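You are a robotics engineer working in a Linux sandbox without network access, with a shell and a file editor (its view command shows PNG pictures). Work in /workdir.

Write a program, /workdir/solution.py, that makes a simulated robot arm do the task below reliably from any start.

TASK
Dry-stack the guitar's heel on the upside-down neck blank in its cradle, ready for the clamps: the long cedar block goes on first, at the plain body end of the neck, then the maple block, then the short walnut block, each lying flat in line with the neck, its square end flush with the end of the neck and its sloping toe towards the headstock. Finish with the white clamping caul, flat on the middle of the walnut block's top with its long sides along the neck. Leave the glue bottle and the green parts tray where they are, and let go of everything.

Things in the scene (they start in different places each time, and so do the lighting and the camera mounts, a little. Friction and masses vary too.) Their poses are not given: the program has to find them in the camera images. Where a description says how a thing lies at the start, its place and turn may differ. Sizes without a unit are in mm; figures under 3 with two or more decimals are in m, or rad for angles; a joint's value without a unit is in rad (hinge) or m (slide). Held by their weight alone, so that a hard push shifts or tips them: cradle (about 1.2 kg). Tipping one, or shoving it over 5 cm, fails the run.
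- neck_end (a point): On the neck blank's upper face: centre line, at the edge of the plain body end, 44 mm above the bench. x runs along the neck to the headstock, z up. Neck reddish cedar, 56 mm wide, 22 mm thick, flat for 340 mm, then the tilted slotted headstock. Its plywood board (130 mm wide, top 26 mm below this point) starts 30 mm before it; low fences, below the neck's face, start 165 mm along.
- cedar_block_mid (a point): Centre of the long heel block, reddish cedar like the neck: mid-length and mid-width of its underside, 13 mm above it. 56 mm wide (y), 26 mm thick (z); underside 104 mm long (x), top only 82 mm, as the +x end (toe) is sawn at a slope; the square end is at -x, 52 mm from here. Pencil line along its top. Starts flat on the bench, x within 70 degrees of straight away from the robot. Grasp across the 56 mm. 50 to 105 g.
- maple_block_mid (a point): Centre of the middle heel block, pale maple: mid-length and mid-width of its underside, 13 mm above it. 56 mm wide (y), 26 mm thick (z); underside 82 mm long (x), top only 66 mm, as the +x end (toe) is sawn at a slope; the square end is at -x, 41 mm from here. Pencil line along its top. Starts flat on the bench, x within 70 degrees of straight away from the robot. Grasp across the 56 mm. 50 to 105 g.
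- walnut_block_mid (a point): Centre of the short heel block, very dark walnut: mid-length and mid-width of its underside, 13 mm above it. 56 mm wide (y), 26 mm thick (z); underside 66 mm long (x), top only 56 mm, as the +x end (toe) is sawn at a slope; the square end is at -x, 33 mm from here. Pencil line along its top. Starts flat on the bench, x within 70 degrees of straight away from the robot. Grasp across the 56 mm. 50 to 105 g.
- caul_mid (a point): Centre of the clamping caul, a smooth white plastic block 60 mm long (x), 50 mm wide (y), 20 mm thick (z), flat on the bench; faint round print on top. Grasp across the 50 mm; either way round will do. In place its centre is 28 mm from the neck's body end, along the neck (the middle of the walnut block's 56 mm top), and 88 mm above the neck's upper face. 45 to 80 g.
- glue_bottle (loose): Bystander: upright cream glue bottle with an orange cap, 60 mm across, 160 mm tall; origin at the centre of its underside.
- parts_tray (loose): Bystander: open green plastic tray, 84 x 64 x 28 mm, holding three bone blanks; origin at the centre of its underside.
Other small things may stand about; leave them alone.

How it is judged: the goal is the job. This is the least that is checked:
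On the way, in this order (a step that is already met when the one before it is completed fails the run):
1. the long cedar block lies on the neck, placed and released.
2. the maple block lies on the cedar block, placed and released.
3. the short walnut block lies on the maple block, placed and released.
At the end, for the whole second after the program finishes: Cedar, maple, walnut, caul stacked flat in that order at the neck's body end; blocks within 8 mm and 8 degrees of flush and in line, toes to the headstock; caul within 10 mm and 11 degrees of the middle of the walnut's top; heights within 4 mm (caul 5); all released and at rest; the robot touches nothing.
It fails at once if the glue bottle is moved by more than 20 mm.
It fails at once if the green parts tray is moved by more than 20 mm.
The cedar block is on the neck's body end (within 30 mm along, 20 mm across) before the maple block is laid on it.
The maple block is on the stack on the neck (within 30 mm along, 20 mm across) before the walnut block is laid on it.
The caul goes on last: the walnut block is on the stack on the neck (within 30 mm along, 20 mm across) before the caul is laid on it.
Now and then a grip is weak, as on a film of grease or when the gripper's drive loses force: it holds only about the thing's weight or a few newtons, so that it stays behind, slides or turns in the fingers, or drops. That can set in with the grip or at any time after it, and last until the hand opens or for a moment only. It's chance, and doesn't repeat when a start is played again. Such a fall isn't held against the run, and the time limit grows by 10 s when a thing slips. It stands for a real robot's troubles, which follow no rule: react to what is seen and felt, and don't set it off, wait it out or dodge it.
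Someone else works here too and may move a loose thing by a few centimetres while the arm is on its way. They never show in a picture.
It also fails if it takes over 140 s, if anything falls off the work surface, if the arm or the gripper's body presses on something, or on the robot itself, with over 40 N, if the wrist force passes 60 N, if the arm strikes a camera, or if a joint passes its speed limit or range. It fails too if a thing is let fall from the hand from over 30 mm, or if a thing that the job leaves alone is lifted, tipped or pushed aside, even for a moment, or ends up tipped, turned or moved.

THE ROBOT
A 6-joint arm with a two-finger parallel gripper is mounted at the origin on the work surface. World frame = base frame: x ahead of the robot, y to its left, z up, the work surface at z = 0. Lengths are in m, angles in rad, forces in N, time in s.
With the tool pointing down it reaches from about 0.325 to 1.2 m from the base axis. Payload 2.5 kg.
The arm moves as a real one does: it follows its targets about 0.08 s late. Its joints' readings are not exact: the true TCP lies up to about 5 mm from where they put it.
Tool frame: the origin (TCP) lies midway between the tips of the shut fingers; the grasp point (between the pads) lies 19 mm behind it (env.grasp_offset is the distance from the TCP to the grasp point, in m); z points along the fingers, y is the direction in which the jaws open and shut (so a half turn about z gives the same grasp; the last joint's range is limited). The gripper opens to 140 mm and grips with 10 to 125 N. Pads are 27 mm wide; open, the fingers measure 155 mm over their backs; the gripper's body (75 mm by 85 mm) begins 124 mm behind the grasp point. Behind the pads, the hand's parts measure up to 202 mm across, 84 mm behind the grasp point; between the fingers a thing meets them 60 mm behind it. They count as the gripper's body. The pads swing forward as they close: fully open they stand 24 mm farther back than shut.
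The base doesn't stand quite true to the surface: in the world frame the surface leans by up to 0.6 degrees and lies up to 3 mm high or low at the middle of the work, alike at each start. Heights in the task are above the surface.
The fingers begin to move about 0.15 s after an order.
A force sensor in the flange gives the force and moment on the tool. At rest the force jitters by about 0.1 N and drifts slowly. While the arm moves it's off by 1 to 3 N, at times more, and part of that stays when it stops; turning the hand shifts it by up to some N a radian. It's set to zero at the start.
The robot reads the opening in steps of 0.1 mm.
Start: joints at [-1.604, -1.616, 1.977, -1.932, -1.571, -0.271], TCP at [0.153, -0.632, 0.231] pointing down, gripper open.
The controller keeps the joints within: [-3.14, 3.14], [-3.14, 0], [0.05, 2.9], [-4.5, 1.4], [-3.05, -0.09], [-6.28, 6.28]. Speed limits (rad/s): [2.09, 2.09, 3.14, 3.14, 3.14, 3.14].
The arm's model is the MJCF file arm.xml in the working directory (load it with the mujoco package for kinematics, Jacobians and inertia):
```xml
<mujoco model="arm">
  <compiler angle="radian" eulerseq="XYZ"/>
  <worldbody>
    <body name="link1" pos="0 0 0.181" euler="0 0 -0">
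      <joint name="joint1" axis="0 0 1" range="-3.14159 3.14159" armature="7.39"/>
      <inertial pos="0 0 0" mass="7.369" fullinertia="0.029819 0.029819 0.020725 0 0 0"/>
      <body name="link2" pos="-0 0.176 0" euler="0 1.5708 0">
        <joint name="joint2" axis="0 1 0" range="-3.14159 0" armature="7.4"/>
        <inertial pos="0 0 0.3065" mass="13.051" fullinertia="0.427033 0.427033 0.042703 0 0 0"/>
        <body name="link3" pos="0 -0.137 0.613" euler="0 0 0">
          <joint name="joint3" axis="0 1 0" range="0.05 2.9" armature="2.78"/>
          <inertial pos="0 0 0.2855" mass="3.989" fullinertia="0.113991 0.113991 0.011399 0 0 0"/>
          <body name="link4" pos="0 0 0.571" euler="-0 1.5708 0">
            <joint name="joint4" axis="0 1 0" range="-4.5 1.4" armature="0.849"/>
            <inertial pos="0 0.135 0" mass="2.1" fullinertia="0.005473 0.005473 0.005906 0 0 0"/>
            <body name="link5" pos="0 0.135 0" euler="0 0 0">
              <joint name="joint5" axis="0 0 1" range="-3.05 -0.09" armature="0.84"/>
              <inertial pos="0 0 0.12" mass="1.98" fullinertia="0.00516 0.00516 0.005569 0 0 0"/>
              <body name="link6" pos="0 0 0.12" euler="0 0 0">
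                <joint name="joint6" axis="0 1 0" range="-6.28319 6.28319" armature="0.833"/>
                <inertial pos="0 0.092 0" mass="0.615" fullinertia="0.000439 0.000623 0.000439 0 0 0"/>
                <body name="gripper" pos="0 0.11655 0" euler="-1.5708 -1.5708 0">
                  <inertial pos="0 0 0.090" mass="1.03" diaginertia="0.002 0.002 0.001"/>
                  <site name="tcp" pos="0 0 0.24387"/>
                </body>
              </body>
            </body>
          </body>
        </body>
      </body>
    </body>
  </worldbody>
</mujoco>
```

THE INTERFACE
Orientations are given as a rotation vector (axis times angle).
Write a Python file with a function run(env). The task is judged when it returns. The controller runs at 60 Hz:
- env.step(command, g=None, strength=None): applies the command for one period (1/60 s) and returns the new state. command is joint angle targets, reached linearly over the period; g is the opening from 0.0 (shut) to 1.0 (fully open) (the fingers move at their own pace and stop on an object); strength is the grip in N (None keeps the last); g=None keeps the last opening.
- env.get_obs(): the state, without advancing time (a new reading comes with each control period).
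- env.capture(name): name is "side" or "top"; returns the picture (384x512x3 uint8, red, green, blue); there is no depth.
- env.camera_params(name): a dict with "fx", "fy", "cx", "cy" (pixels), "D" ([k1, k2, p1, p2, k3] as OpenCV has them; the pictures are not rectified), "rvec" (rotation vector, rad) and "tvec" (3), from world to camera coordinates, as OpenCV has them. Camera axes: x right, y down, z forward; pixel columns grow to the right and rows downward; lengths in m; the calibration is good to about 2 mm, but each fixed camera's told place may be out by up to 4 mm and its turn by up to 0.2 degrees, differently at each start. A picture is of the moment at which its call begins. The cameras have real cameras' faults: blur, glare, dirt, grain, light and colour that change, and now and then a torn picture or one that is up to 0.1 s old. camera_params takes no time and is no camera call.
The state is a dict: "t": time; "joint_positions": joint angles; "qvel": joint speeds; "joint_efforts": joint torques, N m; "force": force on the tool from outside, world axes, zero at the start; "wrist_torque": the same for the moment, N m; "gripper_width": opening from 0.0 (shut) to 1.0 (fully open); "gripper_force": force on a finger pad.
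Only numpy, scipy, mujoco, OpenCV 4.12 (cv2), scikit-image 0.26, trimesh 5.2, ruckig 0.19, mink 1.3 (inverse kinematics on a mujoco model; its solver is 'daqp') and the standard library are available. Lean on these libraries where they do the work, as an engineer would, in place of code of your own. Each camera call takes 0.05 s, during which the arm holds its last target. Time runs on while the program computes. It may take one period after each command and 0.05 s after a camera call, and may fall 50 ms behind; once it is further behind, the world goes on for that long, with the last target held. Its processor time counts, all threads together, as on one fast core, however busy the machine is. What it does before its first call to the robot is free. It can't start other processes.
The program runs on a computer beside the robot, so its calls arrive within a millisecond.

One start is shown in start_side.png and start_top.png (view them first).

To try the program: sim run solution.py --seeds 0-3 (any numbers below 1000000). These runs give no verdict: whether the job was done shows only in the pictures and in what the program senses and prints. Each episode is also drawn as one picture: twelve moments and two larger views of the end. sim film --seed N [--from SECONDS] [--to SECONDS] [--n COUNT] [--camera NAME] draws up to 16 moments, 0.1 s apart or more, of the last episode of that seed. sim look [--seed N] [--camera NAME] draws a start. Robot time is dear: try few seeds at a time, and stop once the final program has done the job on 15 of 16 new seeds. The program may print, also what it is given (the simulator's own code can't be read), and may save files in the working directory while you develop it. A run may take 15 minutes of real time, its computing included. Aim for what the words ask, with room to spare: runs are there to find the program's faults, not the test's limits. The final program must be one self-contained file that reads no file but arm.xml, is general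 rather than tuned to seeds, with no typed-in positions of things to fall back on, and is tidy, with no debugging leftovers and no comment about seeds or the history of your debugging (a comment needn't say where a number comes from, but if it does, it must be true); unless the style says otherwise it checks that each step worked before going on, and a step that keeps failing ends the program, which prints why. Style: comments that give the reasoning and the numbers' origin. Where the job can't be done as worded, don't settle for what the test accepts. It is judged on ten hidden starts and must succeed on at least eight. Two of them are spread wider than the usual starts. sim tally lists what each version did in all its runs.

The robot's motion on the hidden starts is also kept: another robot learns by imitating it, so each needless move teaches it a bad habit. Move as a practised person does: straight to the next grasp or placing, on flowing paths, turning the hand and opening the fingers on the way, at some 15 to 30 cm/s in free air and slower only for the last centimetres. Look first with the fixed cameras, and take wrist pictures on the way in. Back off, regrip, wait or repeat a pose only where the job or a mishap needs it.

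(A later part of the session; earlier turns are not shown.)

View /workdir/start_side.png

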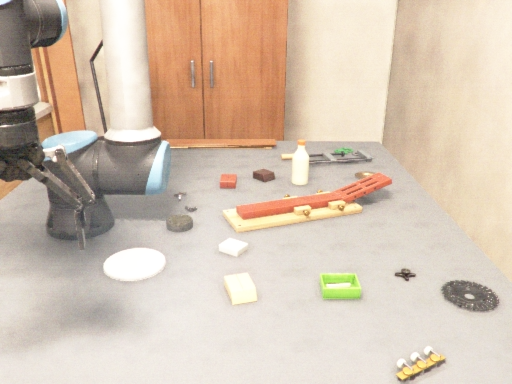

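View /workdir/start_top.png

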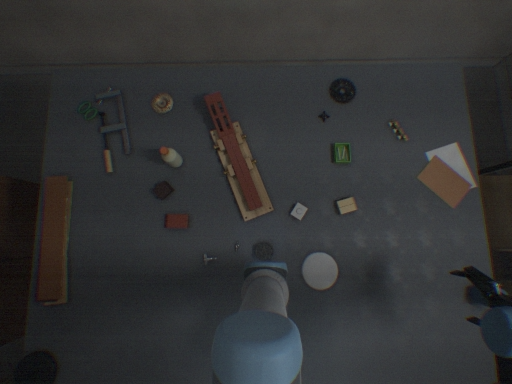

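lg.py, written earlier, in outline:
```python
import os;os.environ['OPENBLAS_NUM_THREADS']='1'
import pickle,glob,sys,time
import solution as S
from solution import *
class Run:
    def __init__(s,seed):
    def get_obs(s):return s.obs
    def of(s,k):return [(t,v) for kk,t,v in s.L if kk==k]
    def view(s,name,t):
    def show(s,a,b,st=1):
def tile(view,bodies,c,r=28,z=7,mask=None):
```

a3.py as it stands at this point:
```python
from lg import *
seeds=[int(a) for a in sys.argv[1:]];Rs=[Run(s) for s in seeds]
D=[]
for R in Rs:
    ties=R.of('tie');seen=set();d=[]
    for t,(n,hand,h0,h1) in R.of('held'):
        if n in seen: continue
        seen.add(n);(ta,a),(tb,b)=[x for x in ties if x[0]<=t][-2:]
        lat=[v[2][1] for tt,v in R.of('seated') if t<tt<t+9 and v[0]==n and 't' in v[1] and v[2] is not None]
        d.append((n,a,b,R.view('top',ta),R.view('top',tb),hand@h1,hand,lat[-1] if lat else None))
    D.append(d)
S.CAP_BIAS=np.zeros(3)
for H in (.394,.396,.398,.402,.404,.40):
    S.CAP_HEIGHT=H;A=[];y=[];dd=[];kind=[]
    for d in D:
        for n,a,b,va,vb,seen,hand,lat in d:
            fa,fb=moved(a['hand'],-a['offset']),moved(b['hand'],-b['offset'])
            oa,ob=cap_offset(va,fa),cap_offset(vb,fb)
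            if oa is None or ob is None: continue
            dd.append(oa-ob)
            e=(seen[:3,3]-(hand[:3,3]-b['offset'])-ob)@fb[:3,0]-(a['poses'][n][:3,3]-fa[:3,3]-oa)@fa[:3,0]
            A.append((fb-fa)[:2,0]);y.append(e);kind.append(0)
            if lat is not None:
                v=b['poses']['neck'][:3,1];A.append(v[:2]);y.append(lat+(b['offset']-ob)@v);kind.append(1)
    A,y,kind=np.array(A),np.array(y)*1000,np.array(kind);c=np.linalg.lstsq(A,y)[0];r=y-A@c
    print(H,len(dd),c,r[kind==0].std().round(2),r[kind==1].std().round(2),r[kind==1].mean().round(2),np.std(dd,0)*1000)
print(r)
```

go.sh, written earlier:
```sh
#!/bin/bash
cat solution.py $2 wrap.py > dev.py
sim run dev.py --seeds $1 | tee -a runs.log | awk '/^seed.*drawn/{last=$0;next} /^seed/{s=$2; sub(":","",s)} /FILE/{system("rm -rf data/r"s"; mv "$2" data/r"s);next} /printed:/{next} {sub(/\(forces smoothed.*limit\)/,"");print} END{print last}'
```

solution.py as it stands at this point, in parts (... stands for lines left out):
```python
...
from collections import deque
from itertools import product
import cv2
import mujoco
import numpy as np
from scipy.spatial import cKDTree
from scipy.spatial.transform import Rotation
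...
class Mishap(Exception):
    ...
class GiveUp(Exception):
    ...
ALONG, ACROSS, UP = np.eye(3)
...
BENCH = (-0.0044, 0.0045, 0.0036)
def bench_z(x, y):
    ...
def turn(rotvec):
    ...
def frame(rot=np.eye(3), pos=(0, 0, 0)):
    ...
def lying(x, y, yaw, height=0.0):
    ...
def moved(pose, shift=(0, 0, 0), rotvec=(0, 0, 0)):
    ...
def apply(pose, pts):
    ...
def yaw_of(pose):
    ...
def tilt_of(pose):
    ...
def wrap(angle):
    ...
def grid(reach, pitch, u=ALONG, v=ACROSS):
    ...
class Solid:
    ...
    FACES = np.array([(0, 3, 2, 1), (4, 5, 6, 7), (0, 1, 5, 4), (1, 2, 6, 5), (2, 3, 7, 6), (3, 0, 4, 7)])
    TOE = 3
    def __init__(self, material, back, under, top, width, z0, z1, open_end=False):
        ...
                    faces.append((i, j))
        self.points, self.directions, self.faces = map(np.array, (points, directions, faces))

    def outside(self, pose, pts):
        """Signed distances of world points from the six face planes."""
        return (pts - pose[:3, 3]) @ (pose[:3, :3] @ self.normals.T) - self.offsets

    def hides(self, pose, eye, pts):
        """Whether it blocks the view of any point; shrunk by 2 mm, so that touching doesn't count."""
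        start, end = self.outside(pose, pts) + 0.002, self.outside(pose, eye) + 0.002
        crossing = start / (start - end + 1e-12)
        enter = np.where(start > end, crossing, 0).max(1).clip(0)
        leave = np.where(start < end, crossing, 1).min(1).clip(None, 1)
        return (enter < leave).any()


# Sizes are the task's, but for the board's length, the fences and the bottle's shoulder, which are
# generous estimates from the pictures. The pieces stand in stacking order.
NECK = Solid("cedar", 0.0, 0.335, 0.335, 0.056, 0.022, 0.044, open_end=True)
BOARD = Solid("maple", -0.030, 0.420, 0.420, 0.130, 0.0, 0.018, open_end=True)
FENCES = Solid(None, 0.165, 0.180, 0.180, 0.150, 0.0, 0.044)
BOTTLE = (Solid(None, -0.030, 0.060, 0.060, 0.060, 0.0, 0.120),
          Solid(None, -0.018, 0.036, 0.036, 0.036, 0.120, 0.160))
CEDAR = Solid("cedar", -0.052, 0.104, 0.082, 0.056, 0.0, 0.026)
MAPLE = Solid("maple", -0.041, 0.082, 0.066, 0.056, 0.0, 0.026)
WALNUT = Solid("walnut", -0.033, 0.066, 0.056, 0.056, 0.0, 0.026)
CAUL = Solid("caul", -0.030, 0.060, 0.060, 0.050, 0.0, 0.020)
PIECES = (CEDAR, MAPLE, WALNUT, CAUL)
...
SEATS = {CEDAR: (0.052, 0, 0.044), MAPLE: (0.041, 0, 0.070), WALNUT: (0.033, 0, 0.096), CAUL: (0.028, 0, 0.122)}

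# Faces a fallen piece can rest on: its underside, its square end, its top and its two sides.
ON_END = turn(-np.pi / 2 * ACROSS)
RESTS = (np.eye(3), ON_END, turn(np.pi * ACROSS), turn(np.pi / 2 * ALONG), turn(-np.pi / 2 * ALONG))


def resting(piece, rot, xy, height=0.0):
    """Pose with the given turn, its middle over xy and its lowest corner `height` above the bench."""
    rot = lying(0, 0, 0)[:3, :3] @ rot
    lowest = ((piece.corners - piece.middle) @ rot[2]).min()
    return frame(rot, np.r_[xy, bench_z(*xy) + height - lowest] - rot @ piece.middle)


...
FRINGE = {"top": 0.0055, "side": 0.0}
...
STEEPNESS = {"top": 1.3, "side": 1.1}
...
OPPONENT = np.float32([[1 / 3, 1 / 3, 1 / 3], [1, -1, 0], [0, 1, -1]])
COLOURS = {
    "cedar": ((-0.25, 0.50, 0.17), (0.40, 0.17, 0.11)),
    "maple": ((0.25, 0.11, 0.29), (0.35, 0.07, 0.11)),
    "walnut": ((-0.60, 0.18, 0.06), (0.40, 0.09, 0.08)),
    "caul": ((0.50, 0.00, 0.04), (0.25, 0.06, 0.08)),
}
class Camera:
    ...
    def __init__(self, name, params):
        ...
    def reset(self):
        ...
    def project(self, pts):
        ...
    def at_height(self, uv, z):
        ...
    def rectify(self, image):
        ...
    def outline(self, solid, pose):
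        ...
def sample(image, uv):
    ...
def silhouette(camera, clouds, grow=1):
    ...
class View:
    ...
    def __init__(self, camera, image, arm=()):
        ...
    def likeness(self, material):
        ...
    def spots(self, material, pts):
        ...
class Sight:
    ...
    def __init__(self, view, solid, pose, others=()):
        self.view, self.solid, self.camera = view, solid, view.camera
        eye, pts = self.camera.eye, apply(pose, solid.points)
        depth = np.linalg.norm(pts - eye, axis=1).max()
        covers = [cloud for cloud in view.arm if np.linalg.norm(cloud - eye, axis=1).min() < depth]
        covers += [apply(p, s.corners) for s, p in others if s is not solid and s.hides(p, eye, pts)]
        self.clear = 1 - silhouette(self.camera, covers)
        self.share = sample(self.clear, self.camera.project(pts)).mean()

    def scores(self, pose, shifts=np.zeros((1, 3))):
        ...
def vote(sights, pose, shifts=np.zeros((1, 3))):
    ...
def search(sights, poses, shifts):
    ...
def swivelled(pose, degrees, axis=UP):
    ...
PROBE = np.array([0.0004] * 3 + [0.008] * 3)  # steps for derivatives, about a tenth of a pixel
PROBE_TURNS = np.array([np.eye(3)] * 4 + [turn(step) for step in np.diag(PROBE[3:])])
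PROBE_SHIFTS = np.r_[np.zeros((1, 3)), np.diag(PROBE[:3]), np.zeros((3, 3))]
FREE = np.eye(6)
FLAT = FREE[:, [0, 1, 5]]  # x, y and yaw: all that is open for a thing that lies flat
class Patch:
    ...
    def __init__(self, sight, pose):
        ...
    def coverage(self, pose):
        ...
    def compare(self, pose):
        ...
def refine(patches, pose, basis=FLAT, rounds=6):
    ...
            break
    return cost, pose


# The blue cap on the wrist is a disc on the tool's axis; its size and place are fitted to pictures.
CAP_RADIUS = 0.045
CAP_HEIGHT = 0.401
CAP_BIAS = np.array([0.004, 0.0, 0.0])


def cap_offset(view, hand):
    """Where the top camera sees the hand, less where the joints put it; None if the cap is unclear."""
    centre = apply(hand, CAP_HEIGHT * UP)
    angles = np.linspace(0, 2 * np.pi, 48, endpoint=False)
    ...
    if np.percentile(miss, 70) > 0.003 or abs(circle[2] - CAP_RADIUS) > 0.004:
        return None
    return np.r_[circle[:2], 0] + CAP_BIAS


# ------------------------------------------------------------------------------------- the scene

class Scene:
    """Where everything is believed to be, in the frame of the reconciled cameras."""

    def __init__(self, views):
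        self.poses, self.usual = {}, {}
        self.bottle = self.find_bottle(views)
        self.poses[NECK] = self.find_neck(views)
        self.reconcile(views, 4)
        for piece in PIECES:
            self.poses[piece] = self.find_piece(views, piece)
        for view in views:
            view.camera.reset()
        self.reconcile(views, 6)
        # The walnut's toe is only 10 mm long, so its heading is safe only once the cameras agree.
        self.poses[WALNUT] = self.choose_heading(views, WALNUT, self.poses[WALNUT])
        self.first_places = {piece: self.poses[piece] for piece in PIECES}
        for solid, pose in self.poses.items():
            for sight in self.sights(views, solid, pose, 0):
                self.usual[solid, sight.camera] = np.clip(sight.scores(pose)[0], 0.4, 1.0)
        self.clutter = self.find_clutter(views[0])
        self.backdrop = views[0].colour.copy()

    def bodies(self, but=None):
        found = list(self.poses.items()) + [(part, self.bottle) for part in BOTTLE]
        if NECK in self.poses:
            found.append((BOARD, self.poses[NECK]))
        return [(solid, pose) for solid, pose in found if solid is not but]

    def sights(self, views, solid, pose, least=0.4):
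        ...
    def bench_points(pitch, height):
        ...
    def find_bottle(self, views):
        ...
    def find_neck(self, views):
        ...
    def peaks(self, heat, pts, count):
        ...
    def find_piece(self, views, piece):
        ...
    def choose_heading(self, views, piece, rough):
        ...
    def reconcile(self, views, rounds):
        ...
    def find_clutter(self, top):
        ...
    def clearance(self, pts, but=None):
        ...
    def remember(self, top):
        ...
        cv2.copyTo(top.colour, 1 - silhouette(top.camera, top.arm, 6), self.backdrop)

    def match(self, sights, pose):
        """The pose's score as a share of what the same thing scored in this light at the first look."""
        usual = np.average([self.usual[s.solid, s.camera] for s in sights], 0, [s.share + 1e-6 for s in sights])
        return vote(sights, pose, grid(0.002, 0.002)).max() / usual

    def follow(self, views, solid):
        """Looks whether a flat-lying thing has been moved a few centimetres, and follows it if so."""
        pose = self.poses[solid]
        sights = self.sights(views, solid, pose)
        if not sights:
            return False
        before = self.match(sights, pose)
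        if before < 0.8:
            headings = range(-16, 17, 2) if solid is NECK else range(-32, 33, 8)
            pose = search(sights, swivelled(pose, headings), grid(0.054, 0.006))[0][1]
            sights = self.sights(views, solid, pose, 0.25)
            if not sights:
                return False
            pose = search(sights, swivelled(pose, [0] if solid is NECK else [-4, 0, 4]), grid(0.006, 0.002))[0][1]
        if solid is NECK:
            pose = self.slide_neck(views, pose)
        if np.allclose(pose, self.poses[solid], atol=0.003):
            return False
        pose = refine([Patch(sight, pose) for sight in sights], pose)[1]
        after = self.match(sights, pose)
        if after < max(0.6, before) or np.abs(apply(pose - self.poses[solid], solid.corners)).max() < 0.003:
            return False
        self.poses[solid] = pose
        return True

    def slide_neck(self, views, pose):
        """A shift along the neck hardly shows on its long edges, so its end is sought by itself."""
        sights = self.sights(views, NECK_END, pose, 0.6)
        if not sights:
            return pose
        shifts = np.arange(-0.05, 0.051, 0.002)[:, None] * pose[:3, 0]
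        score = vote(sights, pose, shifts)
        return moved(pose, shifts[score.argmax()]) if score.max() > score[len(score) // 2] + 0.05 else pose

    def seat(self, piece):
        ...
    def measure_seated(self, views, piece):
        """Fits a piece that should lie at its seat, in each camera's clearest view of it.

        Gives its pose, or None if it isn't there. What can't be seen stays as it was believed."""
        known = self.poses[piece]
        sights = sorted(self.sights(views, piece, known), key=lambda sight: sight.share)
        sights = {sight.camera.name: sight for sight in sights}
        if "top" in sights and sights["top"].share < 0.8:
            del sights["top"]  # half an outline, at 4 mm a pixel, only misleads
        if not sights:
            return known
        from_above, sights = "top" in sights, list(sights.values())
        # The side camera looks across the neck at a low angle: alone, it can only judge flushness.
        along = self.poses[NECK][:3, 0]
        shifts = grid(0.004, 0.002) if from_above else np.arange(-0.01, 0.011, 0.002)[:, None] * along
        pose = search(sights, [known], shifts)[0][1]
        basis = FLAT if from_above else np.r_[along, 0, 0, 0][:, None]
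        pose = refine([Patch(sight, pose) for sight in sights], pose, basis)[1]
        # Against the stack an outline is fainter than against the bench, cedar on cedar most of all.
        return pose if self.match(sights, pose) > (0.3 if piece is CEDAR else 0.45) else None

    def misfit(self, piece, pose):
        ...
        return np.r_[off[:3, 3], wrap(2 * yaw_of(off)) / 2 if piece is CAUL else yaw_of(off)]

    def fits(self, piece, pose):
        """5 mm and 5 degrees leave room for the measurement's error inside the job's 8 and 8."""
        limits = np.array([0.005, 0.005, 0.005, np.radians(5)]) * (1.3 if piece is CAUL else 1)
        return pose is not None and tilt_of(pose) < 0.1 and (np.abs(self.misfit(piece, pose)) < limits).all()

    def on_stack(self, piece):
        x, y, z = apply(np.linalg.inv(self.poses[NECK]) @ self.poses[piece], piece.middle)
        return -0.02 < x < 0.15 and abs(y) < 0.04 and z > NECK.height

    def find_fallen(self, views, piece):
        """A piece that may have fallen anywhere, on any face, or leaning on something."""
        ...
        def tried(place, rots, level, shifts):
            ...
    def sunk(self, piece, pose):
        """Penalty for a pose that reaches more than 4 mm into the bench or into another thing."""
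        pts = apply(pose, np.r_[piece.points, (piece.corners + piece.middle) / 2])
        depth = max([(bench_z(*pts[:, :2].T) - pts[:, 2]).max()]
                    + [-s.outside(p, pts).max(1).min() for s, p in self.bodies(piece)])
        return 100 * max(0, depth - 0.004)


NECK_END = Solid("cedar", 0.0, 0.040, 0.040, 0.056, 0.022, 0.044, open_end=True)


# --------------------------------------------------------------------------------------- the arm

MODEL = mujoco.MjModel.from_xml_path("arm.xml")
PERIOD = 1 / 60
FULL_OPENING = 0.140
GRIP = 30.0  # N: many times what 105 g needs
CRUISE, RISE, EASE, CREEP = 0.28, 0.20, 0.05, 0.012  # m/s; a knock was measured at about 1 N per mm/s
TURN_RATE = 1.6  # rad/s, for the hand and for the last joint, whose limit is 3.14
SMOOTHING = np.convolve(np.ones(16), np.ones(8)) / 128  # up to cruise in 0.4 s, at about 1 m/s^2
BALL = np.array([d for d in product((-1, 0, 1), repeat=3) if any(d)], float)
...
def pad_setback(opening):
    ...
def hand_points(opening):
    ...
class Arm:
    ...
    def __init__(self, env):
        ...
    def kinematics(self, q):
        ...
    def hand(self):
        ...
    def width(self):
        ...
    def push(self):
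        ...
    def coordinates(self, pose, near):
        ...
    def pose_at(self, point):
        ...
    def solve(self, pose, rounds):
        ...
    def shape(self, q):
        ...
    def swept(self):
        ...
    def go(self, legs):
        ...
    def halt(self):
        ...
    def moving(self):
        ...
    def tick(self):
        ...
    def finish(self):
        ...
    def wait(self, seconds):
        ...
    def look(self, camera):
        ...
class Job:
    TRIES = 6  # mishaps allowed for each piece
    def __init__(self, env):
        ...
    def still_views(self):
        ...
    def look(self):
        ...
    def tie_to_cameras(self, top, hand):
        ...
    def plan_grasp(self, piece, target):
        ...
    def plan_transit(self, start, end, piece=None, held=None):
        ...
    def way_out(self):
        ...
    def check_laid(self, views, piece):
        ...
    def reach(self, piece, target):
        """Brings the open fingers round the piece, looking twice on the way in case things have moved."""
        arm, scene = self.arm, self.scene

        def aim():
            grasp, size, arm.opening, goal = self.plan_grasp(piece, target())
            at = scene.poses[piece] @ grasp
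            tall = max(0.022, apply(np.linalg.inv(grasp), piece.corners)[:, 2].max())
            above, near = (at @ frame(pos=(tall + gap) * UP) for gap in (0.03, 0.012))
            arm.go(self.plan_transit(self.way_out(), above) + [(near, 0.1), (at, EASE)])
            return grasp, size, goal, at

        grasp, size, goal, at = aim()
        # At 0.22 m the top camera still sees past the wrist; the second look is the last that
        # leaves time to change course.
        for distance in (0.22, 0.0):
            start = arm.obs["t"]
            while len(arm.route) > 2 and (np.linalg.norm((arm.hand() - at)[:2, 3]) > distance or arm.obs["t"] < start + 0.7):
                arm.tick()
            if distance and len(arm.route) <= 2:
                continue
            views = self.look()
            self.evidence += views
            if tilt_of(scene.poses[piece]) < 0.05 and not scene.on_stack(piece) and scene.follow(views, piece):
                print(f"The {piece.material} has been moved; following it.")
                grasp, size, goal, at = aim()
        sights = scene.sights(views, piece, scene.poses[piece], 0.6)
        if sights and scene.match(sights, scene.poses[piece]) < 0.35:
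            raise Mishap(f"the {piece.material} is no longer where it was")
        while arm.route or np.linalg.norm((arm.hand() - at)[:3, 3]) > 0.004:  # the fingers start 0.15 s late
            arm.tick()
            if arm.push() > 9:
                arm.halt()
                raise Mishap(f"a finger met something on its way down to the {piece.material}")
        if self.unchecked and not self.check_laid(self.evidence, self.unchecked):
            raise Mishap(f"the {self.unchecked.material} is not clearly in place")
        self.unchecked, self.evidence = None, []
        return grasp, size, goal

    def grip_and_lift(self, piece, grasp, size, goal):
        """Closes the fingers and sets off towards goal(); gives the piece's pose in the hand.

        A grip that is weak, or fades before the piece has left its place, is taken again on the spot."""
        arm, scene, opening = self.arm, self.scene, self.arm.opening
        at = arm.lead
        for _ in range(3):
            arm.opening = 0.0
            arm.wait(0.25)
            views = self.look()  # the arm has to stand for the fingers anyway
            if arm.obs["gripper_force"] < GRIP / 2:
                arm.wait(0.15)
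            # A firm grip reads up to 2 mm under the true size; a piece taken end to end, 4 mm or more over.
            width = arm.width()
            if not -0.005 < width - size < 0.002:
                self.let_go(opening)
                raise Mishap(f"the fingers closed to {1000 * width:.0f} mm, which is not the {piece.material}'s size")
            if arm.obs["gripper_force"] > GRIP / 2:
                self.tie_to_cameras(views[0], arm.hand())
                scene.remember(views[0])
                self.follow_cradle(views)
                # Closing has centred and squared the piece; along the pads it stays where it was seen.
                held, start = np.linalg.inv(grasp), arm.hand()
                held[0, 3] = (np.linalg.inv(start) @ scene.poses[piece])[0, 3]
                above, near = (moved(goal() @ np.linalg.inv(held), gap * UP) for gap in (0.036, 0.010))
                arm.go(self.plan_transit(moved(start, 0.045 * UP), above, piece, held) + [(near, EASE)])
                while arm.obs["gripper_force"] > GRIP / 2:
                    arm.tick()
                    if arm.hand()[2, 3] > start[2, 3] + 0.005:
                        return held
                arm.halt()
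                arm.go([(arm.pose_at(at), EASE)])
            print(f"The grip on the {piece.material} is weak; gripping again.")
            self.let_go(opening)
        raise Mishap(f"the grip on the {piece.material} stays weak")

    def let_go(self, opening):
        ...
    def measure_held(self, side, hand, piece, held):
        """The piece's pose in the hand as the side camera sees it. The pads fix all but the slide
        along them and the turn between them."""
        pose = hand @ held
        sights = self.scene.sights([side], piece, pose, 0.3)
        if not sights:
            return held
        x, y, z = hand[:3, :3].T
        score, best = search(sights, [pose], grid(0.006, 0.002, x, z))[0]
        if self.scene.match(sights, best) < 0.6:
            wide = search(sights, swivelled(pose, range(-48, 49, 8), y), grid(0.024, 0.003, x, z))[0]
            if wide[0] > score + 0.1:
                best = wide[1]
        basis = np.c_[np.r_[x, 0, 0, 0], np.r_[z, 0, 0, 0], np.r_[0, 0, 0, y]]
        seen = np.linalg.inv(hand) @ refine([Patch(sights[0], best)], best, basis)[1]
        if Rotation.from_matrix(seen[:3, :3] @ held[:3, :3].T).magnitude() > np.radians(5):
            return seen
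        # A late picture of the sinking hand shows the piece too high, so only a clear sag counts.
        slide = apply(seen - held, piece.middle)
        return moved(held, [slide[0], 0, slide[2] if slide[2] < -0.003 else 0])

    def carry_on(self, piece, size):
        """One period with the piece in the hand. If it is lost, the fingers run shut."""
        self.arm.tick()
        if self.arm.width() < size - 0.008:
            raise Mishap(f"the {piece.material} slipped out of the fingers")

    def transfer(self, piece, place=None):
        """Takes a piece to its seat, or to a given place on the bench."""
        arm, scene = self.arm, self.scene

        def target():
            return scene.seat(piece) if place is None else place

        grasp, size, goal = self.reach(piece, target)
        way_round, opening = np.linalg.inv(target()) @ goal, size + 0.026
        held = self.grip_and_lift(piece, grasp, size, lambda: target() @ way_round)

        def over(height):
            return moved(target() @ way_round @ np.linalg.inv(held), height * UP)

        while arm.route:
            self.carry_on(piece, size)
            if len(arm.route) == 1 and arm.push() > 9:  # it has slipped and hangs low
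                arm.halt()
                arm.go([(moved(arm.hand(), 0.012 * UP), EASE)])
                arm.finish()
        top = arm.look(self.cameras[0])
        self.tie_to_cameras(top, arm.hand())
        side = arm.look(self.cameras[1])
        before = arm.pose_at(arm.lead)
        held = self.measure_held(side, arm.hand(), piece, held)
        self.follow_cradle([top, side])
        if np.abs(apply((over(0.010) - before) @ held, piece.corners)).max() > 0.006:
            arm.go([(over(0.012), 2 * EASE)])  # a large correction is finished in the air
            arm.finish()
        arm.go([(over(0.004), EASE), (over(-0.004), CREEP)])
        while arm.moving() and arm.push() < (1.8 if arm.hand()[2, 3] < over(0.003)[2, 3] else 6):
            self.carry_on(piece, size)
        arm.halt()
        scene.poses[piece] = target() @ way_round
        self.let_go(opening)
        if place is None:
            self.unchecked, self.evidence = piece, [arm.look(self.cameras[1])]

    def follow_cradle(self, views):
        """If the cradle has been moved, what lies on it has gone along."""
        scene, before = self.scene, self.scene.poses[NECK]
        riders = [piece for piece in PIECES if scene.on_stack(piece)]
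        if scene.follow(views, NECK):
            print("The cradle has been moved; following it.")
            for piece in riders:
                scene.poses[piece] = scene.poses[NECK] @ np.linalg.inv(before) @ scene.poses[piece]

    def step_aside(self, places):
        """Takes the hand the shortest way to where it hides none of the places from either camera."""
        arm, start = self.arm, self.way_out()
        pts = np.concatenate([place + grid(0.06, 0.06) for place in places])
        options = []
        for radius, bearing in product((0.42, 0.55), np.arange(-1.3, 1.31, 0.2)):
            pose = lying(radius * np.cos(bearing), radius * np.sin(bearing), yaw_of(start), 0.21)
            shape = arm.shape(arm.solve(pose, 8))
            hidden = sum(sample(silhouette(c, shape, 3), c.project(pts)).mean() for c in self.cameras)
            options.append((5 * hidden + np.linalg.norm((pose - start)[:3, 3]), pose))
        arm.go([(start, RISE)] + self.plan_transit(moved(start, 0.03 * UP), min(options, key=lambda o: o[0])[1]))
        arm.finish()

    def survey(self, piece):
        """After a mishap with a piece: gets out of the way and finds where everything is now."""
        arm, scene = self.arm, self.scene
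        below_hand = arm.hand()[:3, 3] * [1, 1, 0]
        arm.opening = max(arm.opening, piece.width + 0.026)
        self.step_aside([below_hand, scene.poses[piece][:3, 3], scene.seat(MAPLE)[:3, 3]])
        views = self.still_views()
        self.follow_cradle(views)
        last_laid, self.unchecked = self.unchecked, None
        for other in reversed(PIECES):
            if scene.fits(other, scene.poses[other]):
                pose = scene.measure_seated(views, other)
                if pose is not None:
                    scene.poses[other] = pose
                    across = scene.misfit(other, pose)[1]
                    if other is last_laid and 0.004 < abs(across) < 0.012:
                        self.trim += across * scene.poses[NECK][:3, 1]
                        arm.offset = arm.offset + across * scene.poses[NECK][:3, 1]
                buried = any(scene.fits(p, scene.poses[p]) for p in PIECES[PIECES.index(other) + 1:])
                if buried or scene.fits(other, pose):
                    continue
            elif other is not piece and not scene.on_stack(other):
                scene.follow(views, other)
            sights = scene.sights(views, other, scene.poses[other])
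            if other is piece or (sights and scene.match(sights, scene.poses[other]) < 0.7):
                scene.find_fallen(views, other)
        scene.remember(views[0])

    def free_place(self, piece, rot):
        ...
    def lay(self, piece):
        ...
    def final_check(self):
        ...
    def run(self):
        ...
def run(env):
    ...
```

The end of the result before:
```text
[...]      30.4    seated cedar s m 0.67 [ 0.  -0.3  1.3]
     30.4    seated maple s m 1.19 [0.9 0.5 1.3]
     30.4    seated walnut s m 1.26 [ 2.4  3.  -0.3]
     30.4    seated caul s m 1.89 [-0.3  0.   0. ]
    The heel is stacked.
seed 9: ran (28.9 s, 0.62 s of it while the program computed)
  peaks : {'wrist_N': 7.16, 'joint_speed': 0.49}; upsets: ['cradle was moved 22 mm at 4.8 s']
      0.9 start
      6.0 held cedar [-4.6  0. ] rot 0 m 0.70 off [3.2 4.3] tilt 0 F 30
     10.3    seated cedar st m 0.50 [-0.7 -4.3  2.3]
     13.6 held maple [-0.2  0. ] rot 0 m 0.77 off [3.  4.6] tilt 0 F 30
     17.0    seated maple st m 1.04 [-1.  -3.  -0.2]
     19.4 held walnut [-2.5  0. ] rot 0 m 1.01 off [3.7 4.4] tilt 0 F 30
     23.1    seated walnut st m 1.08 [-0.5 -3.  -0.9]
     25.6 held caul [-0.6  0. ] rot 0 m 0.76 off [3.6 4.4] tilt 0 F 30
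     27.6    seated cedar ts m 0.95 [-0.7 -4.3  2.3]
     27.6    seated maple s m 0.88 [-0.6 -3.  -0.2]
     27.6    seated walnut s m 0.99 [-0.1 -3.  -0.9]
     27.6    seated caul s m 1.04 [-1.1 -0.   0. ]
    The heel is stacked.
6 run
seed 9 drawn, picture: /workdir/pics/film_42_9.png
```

```bash
cd /workdir; cat > a5.py <<'E'
from lg import *
T=[];Sd=[]
for s in (3,4,5,7,8):
    R=Run(s);n=R.init['poses']['neck']
    x,y=np.meshgrid(np.arange(-.05,.6,.0004),np.arange(-.1,.1,.0004))
    v=R.view('top',.2);T.append(sample(v.rgb,v.camera.project(apply(n,np.stack([x,y,0*x+.018],-1)))))
    v=R.view('side',.26);Sd.append(sample(v.rgb,v.camera.project(apply(n,np.stack([x,0*x-.034,.07-y],-1)))))
im=np.uint8(np.vstack([np.mean(T,0),np.mean(Sd,0)]).clip(0,255))
for k in range(0,1625,125): im[::4,k]=255
for k in range(50,500,50): im[k,::6]=255;im[k+475,::6]=255
save([[im]])
E
python a5.py; python a3.py 0 1 2 3 4 5 6 8
```

View /workdir/v.png

```text
0.394 32 [3.5 0. ] 2.49 1.27 0.2 [1.3 3.9 0. ]
0.396 32 [3.8 0.1] 2.17 1.25 0.17 [1.2 3.1 0. ]
0.398 32 [4.1 0.2] 1.94 1.26 0.13 [1.1 2.3 0. ]
0.402 32 [4.7 0.3] 2.1 1.31 0.08 [0.8 1.4 0. ]
0.404 32 [5.1 0.4] 2.36 1.35 0.06 [0.8 1.7 0. ]
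0.4 32 [4.4 0.2] 1.95 1.27 0.1 [1.  1.6 0. ]
[-0.7 -1.7  0.5  0.1 -0.9 -1.3  2.7 -1.3 -1.8  3.   3.3  0.5  1.6  3.8  3.   2.2 -0.6  3.2  0.  -0.6 -2.4 -1.  -0.3  4.5 -0.8 -0.5  2.2  0.1  1.1  2.1 -0.1  0.6  0.8 -0.8 -0.3 -3.5  1.6 -2.3 -0.9
  0.6  0.3 -0.5  3.4 -1.   1.7  0.6  1.9 -1.   1.6 -0.5  2.2  0.3  2.3  2.8  1.9]
```

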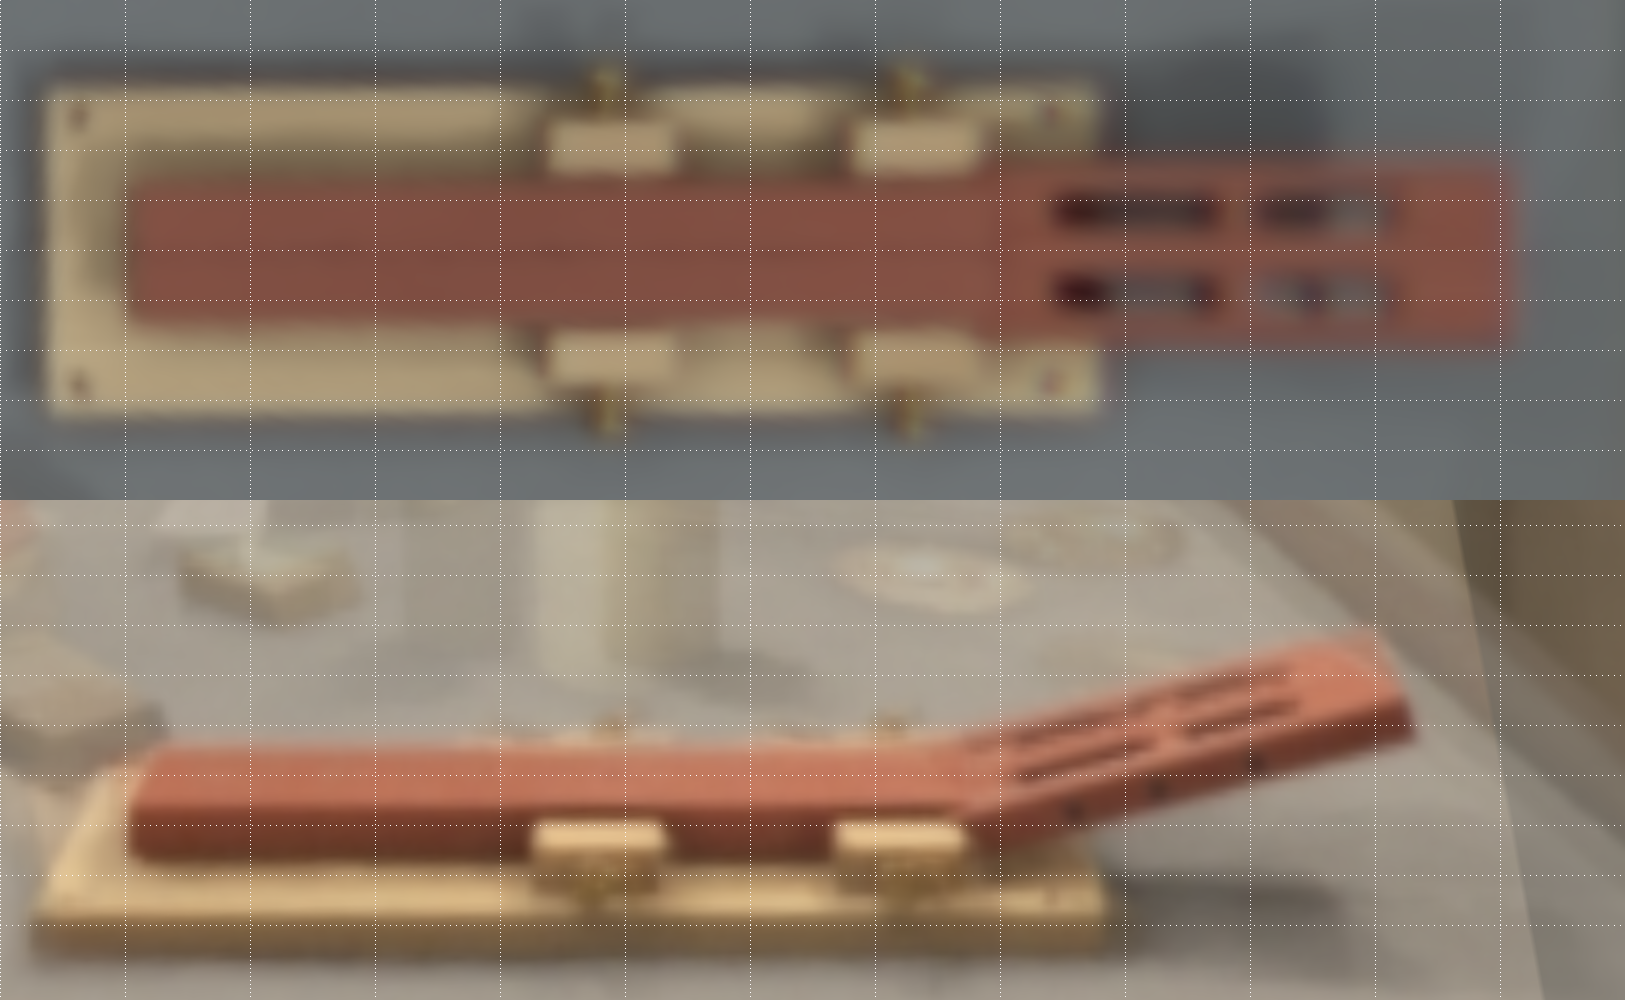

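```bash
cd /workdir; cat > ed.py <<'E'
s=open('solution.py').read()
def rep(a,b,end=None):
    global s
    assert s.count(a)==1,(s.count(a),a)
    i=s.index(a);j=s.index(end,i) if end else i+len(a);s=s[:i]+b+s[j:]
def done(): open('solution.py','w').write(s)
E
python - <<'E'
from ed import *
rep("    def hides(self",'''    def hit(self, pose, eye, pts, grow):
        """At what share of the way from the eye to each point the solid is met; 1 if it isn't."""
        start, end = self.outside(pose, eye) - grow, self.outside(pose, pts) - grow
        crossing = start / (start - end + 1e-12)
        enter = np.where(start > end, crossing, 0).max(1)
        leave = np.where(start < end, crossing, 1).min(1).clip(None, 1)
        return np.where(enter < leave, enter, 1)


''',"# Sizes are the")
rep("""        covers += [apply(p, s.corners) for s, p in others if s is not solid and s.hides(p, eye, pts)]
""","""        # The others are shrunk by 2 mm, so that merely touching doesn't count as hiding.
        covers += [apply(p, s.corners) for s, p in others if s is not solid and s.hit(p, eye, pts, -0.002).min() < 1]
""")
rep("# Sizes are the","""# Sizes are the task's, but for the board's length, the headstock, the fences with their knobs and
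# the bottle's shoulder, which are read from the pictures. The pieces stand in stacking order.
""","NECK = ")
rep("BOTTLE = (","""HEADSTOCK = Solid(None, 0.0, 0.175, 0.175, 0.072, -0.020, 0.0)
HEADSTOCK_ON_NECK = frame(turn(np.radians(-15) * ACROSS), (0.340, 0, 0.044))
BOTTLE = (""")
rep('NECK_END = ','','# -------')
rep("    def slide_neck","","    def seat(")
rep("    def follow(self",'''    def follow(self, views, piece):
        """Looks whether a piece on the bench has been moved a few centimetres, and follows it if so."""
        pose = self.poses[piece]
        sights = self.sights(views, piece, pose)
        if not sights or (before := self.match(sights, pose)) > 0.8:
            return False
        pose = search(sights, swivelled(pose, range(-32, 33, 8)), grid(0.054, 0.006))[0][1]
        pose = search(sights, swivelled(pose, [-4, 0, 4]), grid(0.006, 0.002))[0][1]
        pose = refine([Patch(sight, pose) for sight in sights], pose)[1]
        if self.match(sights, pose) < max(0.6, before + 0.1):
            return False
        self.poses[piece] = pose
        return True

    def follow_cradle(self, views):
        """Follows the cradle if it has been moved; what lies on it has gone along."""
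        before = self.poses[NECK]
        in_the_way = [apply(pose, piece.corners) for piece in PIECES for pose in (self.poses[piece], self.seat(piece))]
        pose = self.cradle.find(views, before, in_the_way)
        if pose is not before:
            print("The cradle has been moved; following it.")
            for solid in [piece for piece in PIECES if self.on_stack(piece)] + [NECK]:
                self.poses[solid] = pose @ np.linalg.inv(before) @ self.poses[solid]

''',"    def seat(")
rep("""    def follow_cradle(self, views):
        \"\"\"If the""","","    def step_aside")
import ed; ed.s=ed.s.replace("self.follow_cradle(","scene.follow_cradle(")
rep("        self.first_places","        self.cradle = CradleTracker(views, self.poses[NECK])\n","        for solid, pose in self.poses.items():\n            for sight")
rep("            found.append((BOARD, self.poses[NECK]))","            found += cradle_parts(self.poses[NECK])[1:]")
rep("def resting(",'''def cradle_parts(neck):
    return [(NECK, neck), (BOARD, neck), (HEADSTOCK, neck @ HEADSTOCK_ON_NECK)]


def resting(''')
rep("class Scene:",'''class CradleTracker:
    """Recognises the cradle by how it looked at the start.

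    The neck's long edges say nothing of a shift along it, and its end is soon hidden by the hand or
    the stack; the fences, the knobs and the headstock's slots stay in sight."""

    def __init__(self, views, neck):
        self.marks = {}
        for view in views:
            camera, parts, detail = view.camera, cradle_parts(neck), self.detail(view)
            v, u = np.nonzero(silhouette(camera, [apply(pose, solid.corners) for solid, pose in parts]))
            ground = camera.at_height(np.c_[u, v], -0.01)
            share = np.min([solid.hit(pose, camera.eye, ground, 0.004) for solid, pose in parts], 0)
            keep = np.argsort(-np.linalg.norm(detail[v, u], axis=1) * (share < 1))[:1500:5]
            pts = camera.eye + (ground - camera.eye) * share[:, None]
            self.marks[camera] = apply(np.linalg.inv(neck), pts[keep]), detail[v, u][keep]

    @staticmethod
    def detail(view):
        """Band-passed colour, which is rid of grain and of the arm's soft shadow."""
        return (cv2.blur(view.colour, (3, 3)) - cv2.blur(view.colour, (11, 11))).clip(-0.3, 0.3)

    def find(self, views, neck, in_the_way):
        """The neck's new pose, or the given one itself if no other is clearly better."""
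        middle, seen = apply(neck, 0.25 * ALONG), []
        for view in views:
            pts, colours = self.marks[view.camera]
            pts = apply(neck, pts)
            clear = sample(silhouette(view.camera, view.arm + in_the_way, 4), view.camera.project(pts)) == 0
            if clear.any():
                seen.append((view.camera, self.detail(view), pts[clear] - middle, colours[clear]))
        if not seen:
            return neck

        def correlation(angle, shifts):
            both = old = new = 1e-9
            for camera, detail, pts, colours in seen:
                pts = middle + pts @ turn(angle * UP).T
                uv = camera.project(pts)
                slope = np.array([camera.project(pts + 0.001 * d) - uv for d in (ALONG, ACROSS)]) / 0.001
                now = sample(detail, uv + np.tensordot(shifts[:, :2], slope, 1)).reshape(len(shifts), -1)
                both, old, new = both + now @ colours.ravel(), old + (colours ** 2).sum(), new + (now ** 2).sum(1)
            return both / np.sqrt(old * new)

        shift, angle = np.zeros(3), 0.0
        before = correlation(angle, shift[None])[0]
        if before > 0.93:
            return neck
        for reach, pitch, turns in ((0.056, 0.008, 6), (0.006, 0.003, 2), (0.002, 0.001, 2), (0.001, 0.0005, 2)):
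            shifts, angles = shift + grid(reach, pitch), angle + np.arange(-turns, turns + 1) * pitch / 0.2
            table = np.array([correlation(a, shifts) for a in angles])
            row, column = np.unravel_index(table.argmax(), table.shape)
            shift, angle = shifts[column], angles[row]
        if table.max() < max(0.5, before + 0.06):
            return neck
        return lying(*(middle + shift + turn(angle * UP) @ (neck[:3, 3] - middle))[:2], yaw_of(neck) + angle)


class Scene:''')
rep("""        # Against the stack an""","""        if self.buried(piece):
            # Only a strip of it shows, and what lies on it vouches for it unless it has plainly shifted.
            return pose if self.match(sights, pose) > max(0.6, self.match(sights, known) + 0.15) else known
        # Against the stack an""")
rep("    def on_stack(",'''    def buried(self, piece):
        return any(self.fits(upper, self.poses[upper]) for upper in PIECES[PIECES.index(piece) + 1:])

    def on_stack(''')
rep("                buried = any","                if scene.buried(other) or scene.fits(other, pose):\n","                    continue\n            elif other")
rep("        score, best = search(sights, [pose], grid(0.006","""        score, best = search(sights, [pose], grid(0.006, 0.002, x, z))[0]
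        slides = np.c_[np.r_[x, 0, 0, 0], np.r_[z, 0, 0, 0]]
        if self.scene.match(sights, best) < 0.6:
            wide = search(sights, swivelled(pose, range(-48, 49, 8), y), grid(0.024, 0.003, x, z))[0][1]
            wide = refine([Patch(sights[0], wide)], wide, np.c_[slides, np.r_[0, 0, 0, y]])[1]
            if vote(sights, wide)[0] > score + 0.12 and self.scene.match(sights, wide) > 0.5:
                print(f"The {piece.material} has shifted in the fingers; allowing for it.")
                return np.linalg.inv(hand) @ wide
        along, _, up = (np.linalg.inv(hand) @ refine([Patch(sights[0], best)], best, slides)[1] - held)[:3, 3]
        # This half-hidden view is not much surer than the one on the bench, so a small difference is
        # split. A late picture of the sinking hand shows the piece too high, so only a clear sag counts.
        return moved(held, [along - np.clip(0.3 * along, -0.001, 0.001), 0, up if up < -0.004 else 0])

""","    def carry_on")
rep("(over(-0.004), CREEP)","(over(-0.006), CREEP)")
rep("CAP_BIAS = np.array([0.004, 0.0, 0.0])","CAP_BIAS = np.array([0.0045, 0.0003, 0.0])")
done()
E
cat > a6.py <<'E'
from lg import *
src=open('solution.py').read().replace("        if before > 0.93:\n            return neck\n","").replace("        if table.max() < max(0.5","        DBG[:]=before,table.max()\n        if table.max() < max(0.5")
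N={'DBG':[0,0]};exec(src,N)
for s in sys.argv[1:]:
    R=Run(s);n0=R.init['poses']['neck'];pics=R.of('pic')
    T=N['CradleTracker']([View(c,np.median([p[1][2] for p in pics[k:6:2]],0)) for k,c in enumerate(R.cams)],n0);n=n0;o=''
    for t,a in R.of('tie')[:8]:
        vs=[R.view('top',t),R.view('side',t+.1)];t0=time.time()
        p=T.find(vs,n,[apply(q,p.corners) for p in PIECES for q in (a['poses'][p.material],n@frame(pos=SEATS[p]))])
        o+=' %.2f/%.2f'%tuple(N['DBG'])
        if p is not n: n=p;o+=f" MOVE {(p-n0)[:2,3]*1000} {np.degrees(yaw_of(p)-yaw_of(n0)):.1f} old {(R.of('letgo')[1][1]['poses']['neck']-n0)[:2,3]*1000} {time.time()-t0:.2f}s"
    print(s,o)
E
python a6.py 0 1 2 3 4 5 6 7 8 9
```

```text
0  1.00/1.00 0.98/0.98 0.98/0.98 0.98/0.98 0.98/0.98 0.98/0.98 0.98/0.98 0.98/0.98
1  0.99/0.99 0.99/0.99 0.99/0.99 0.99/0.99 0.97/0.97 0.99/0.99 0.99/0.99 0.99/0.99
2  0.61/0.98 MOVE [17. -8.] -0.0 old [16.9 -8.5] 0.06s 0.97/0.97 0.97/0.98 0.97/0.97 0.97/0.97 0.97/0.97 0.97/0.97 0.97/0.97
3  -0.36/0.98 MOVE [-12.  22.] -0.0 old [-15.3  20.5] 0.05s 0.97/0.97 0.97/0.97 0.97/0.97 0.97/0.97 0.97/0.97 0.97/0.97 0.98/0.98
4  0.97/0.97 0.96/0.96 0.97/0.97 0.96/0.96 0.95/0.95 0.96/0.96 0.95/0.95 0.95/0.96
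5  1.00/1.00 0.98/0.98 0.97/0.97 0.97/0.98 0.97/0.97 0.98/0.98 0.97/0.97 0.98/0.98
6  0.98/0.98 0.98/0.98 0.98/0.98 0.98/0.98 0.98/0.98 0.98/0.98 0.98/0.98 0.98/0.98
7  0.99/0.99 0.99/0.99 0.99/0.99 0.99/0.99 0.99/0.99 0.99/0.99 0.99/0.99 0.97/0.97
8  0.99/0.99 0.99/0.99 0.57/0.98 MOVE [ 8.8 13.6] -0.1 old [9.6 9.5] 0.05s 0.98/0.98 0.98/0.98 0.98/0.98 0.98/0.98 0.98/0.98
9  0.97/0.97 0.54/0.97 MOVE [-19.8  -9.3] -0.3 old [0. 0.] 0.05s 0.96/0.96 0.97/0.97 0.97/0.97 0.96/0.96 0.95/0.95 0.96/0.96
```

```bash
cd /workdir; python - <<'E'
from ed import *
rep("""                self.poses[solid] = pose @ np.linalg.inv(before) @ self.poses[solid]
""","""                self.poses[solid] = pose @ np.linalg.inv(before) @ self.poses[solid]
        return pose is not before
""")
rep("            self.evidence += views\n","""            cradle_moved = scene.follow_cradle(views)
            self.evidence = views if cradle_moved else self.evidence + views
            on_bench = tilt_of(scene.poses[piece]) < 0.05 and not scene.on_stack(piece)
            if (on_bench and scene.follow(views, piece)) or cradle_moved:
""","                grasp, size, goal, at = aim()\n")
rep("""        self.poses[piece] = pose
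        return True

    def follow_cradle""","""        print(f"The {piece.material} has been moved; following it.")
        self.poses[piece] = pose
        return True

    def follow_cradle""")
done()
E
./go.sh 9-16
```

```text
seed 9: ran (29.61 s, 0.72 s of it while the program computed)
  peaks : {'wrist_N': 7.84, 'joint_speed': 0.49}; upsets: ['cradle was moved 22 mm at 4.9 s']
      1.0 start
      6.0 held cedar [-3.8  0. ] rot 0 m 0.70 off [3.4 4.7] tilt 0 F 30
    The cradle has been moved; following it.
     11.0    seated cedar st m 0.69 [-0.5 -4.2  2.6]
     14.3 held maple [1. 0.] rot 0 m 0.86 off [3.8 4.7] tilt 0 F 30
     17.6    seated maple st m 1.07 [-1.3 -3.3  0.3]
     20.1 held walnut [-2.  0.] rot 0 m 0.99 off [3.8 4.9] tilt 0 F 30
     23.7    seated walnut ts m 1.14 [ 0.8 -2.6 -1.6]
     26.3 held caul [-0.2  0. ] rot 0 m 0.70 off [3.5 5.1] tilt 0 F 30
     28.3    seated cedar s m 0.62 [-0.5 -4.2  2.6]
     28.3    seated maple s m 0.82 [-1.3 -3.3  0.3]
     28.3    seated walnut s m 0.96 [ 0.8 -2.6 -1.6]
     28.3    seated caul s m 1.03 [-0.5 -0.   0. ]
    The heel is stacked.
seed 10: ran (29.48 s, 0.73 s of it while the program computed)
  peaks : {'wrist_N': 7.28, 'joint_speed': 0.7}
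      1.0 start
      6.8 held cedar [0. 0.] rot 0 m 0.78 off [0.9 1. ] tilt 0 F 30
     10.2    seated cedar st m 0.87 [ 0.2 -0.4 -0.9]
     12.5 held maple [1. 0.] rot 0 m 0.78 off [0.7 1. ] tilt 0 F 30
     16.3    seated maple ts m 0.79 [-0.6  1.4  0.7]
     19.1 held walnut [-1.8  0. ] rot 0 m 0.70 off [0.6 0.9] tilt 0 F 30
     23.2    seated walnut st m 1.06 [0.2 0.4 1.2]
     26.2 held caul [0. 0.] rot 0 m 0.71 off [0.7 0.9] tilt 0 F 30
     28.2    seated cedar s m 0.44 [ 0.2 -0.4 -0.9]
     28.2    seated maple s m 0.84 [-0.6  1.4  0.7]
     28.2    seated walnut s m 1.05 [0.2 0.4 1.2]
     28.2    seated caul s m 1.11 [-0.6  0.   0. ]
    The heel is stacked.
seed 11: ran (43.18 s, 3.16 s of it while the program computed)
  peaks : {'wrist_N': 9.89, 'joint_speed': 0.46}
      1.3 start
      stall 0.05 at 2.2
      6.6 held cedar [1.9 0. ] rot 0 m 0.85 off [-0.7  2.1] tilt 0 F 30
     10.4    seated cedar ts m 1.10 [0.4 2.  0.1]
     13.2 held maple [1.5 0. ] rot 0 m 0.93 off [0.4 2.5] tilt 0 F 31
     17.1    seated maple st m 0.70 [-1.5  7.2  0.6]
    At 17.1 s: the maple is not clearly in place.
     20.9 fallen walnut m 1.09 [-254.8  292.1    0.2] [58.7 -0.3 -0.1]
     20.9    seated maple ts m 0.80 [-1.3  6.1  0.8]
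     20.9    seated cedar s m 0.55 [1.3 2.  0.1]
      stall 2.03 at 18.5
     25.1 held maple [-0.4  0. ] rot 0 m 0.88 off [3.  7.8] tilt 0 F 30
     28.9    seated maple st m 0.78 [-0.9  1.4 -0.4]
    The grip on the walnut is weak; gripping again.
     32.5 held walnut [-0.3  0. ] rot 0 m 0.96 off [2.2 7.5] tilt 0 F 30
      stall 0.06 at 35.1
     36.7    seated walnut t m 1.10 [ 1.8 -3.2 -1.4]
     39.9 held caul [9. 0.] rot 0 m 0.93 off [1.3 7.9] tilt 0 F 30
     41.9    seated cedar s m 0.55 [1.3 2.  0.1]
     41.9    seated maple s m 1.15 [-0.9  1.4 -0.4]
     41.9    seated walnut s m 1.19 [ 1.8 -3.2 -1.4]
     41.9    seated caul s m 1.03 [-0.6  0.   0. ]
    The heel is stacked.
seed 12: ran (29.43 s, 0.67 s of it while the program computed)
  peaks : {'wrist_N': 8.91, 'joint_speed': 0.32}
      0.9 start
      6.7 held cedar [-1.4  0. ] rot 0 m 0.82 off [1.5 1.9] tilt 0 F 30
      9.8    seated cedar s m 0.79 [0.4 0.  0. ]
     11.9 held maple [-1.8  0. ] rot 0 m 0.73 off [1.1 1.8] tilt 0 F 30
     15.6    seated maple ts m 0.92 [-1.1  4.4  1.3]
    The grip on the walnut is weak; gripping again.
     19.1 held walnut [0.2 0. ] rot 0 m 0.77 off [0.9 1.9] tilt 0 F 31
     23.1    seated walnut st m 0.88 [-1.4  3.4  1.6]
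     26.1 held caul [0.6 0. ] rot 0 m 1.06 off [0.9 1.7] tilt 0 F 30
     28.1    seated cedar s m 0.64 [0.4 0.  0. ]
     28.1    seated maple s m 1.01 [-1.1  4.4  1.3]
     28.1    seated walnut s m 0.81 [-1.4  3.4  1.6]
     28.1    seated caul s m 1.02 [-0.9  0.   0. ]
    The heel is stacked.
seed 13: ran (32.0 s, 0.67 s of it while the program computed)
  peaks : {'wrist_N': 8.47, 'joint_speed': 0.41}; upsets: ['cradle was moved 32 mm at 2.9 s']
      0.9 start
    The cradle has been moved; following it.
      stall 0.05 at 4.8
      9.6 held cedar [1.5 0. ] rot 0 m 0.62 off [3.2 5.5] tilt 0 F 30
     13.4    seated cedar st m 0.89 [ 0.7 -1.1  0.8]
     16.3 held maple [2.5 0. ] rot 0 m 0.69 off [3. 5.] tilt 0 F 11
     20.3    seated maple st m 0.82 [ 0.5 -1.   1. ]
     22.7 held walnut [2.8 0. ] rot 0 m 1.01 off [2.8 5.2] tilt 0 F 30
     26.2    seated walnut st m 1.11 [ 0.2 -1.2  0.8]
     28.8 held caul [0.7 0. ] rot 0 m 0.65 off [2.9 5. ] tilt 0 F 30
     30.7    seated cedar s m 0.43 [ 0.7 -1.1  0.8]
     30.7    seated maple s m 0.89 [ 0.5 -1.   1. ]
     30.7    seated walnut s m 1.33 [ 0.2 -1.2  0.8]
     30.7    seated caul s m 1.01 [0. 0. 0.]
    The heel is stacked.
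seed 14: ran (29.32 s, 0.76 s of it while the program computed)
  peaks : {'wrist_N': 9.81, 'joint_speed': 0.64}
      1.0 start
      6.5 held cedar [0.1 0. ] rot 0 m 0.52 off [1.8 4.3] tilt 0 F 30
     10.8    seated cedar st m 0.74 [1.1 0.1 0.8]
     14.2 held maple [-2.1  0. ] rot 0 m 0.68 off [1.5 4.7] tilt 0 F 31
     17.4    seated maple st m 0.97 [ 0.6 -0.3  1.1]
     19.7 held walnut [-0.7  0. ] rot 0 m 0.79 off [1.6 4.4] tilt 0 F 30
     23.3    seated walnut ts m 1.01 [ 3.   3.6 -0.3]
     26.0 held caul [-0.7  0. ] rot 0 m 0.62 off [1.7 4.5] tilt 0 F 30
     28.0    seated cedar s m 0.34 [1.1 0.1 0.8]
     28.0    seated maple s m 1.24 [ 0.6 -0.3  1.1]
     28.0    seated walnut s m 1.15 [ 3.   3.6 -0.3]
     28.0    seated caul s m 0.99 [1.3 0.  0. ]
    The heel is stacked.
seed 15: ran (31.42 s, 0.6 s of it while the program computed)
  peaks : {'wrist_N': 7.93, 'joint_speed': 0.53}
      0.9 start
      7.7 held cedar [-1.6  0. ] rot 0 m 0.81 off [4.7 1.8] tilt 0 F 30
     11.8    seated cedar st m 0.80 [-0.4  0.   0.1]
     15.1 held maple [-0.7  0. ] rot 0 m 0.74 off [4.6 1.7] tilt 0 F 30
     18.3    seated maple st m 0.90 [0.3 0.6 0.5]
     21.2 held walnut [1.2 0. ] rot 0 m 1.10 off [4.9 1.7] tilt 0 F 30
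     25.2    seated walnut st m 1.19 [-1.9  3.9  0.9]
     28.2 held caul [1.3 0. ] rot 0 m 1.21 off [4.6 1.5] tilt 0 F 30
     30.1    seated cedar s m 0.53 [-0.4  0.   0.1]
     30.1    seated maple s m 1.22 [0.3 0.6 0.5]
     30.1    seated walnut s m 1.07 [-1.9  3.9  0.9]
     30.1    seated caul s m 1.19 [-1.7 -0.   0. ]
    The heel is stacked.
seed 16: ran (29.93 s, 0.63 s of it while the program computed)
  peaks : {'wrist_N': 8.29, 'joint_speed': 0.72}; upsets: ['cradle was moved 20 mm at 5.1 s']
      0.9 start
      6.5 held cedar [-2.5  0. ] rot 0 m 0.95 off [ 0.6 -0.8] tilt 0 F 31
    The cradle has been moved; following it.
     10.5    seated cedar ts m 0.99 [ 0.6 -0.   1.3]
     13.0 held maple [1.1 0. ] rot 0 m 0.76 off [ 0.6 -0.8] tilt 0 F 30
     17.2    seated maple st m 1.02 [-0.5  0.5  0.1]
     20.4 held walnut [0.7 0. ] rot 0 m 0.93 off [ 0.5 -0.8] tilt 0 F 30
     24.0    seated walnut st m 1.03 [-1.4  2.7  0.2]
     26.7 held caul [-2.  0.] rot 0 m 1.20 off [ 0.5 -0.7] tilt 0 F 30
     28.6    seated cedar s m 0.55 [ 0.6 -0.   1.3]
     28.6    seated maple s m 1.05 [-0.5  0.5  0.1]
     28.6    seated walnut s m 1.15 [-1.4  2.7  0.2]
     28.6    seated caul s m 1.22 [-1.2 -0.   0. ]
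    The heel is stacked.
8 run
seed 16 drawn, picture: /workdir/pics/film_50_16.png
```

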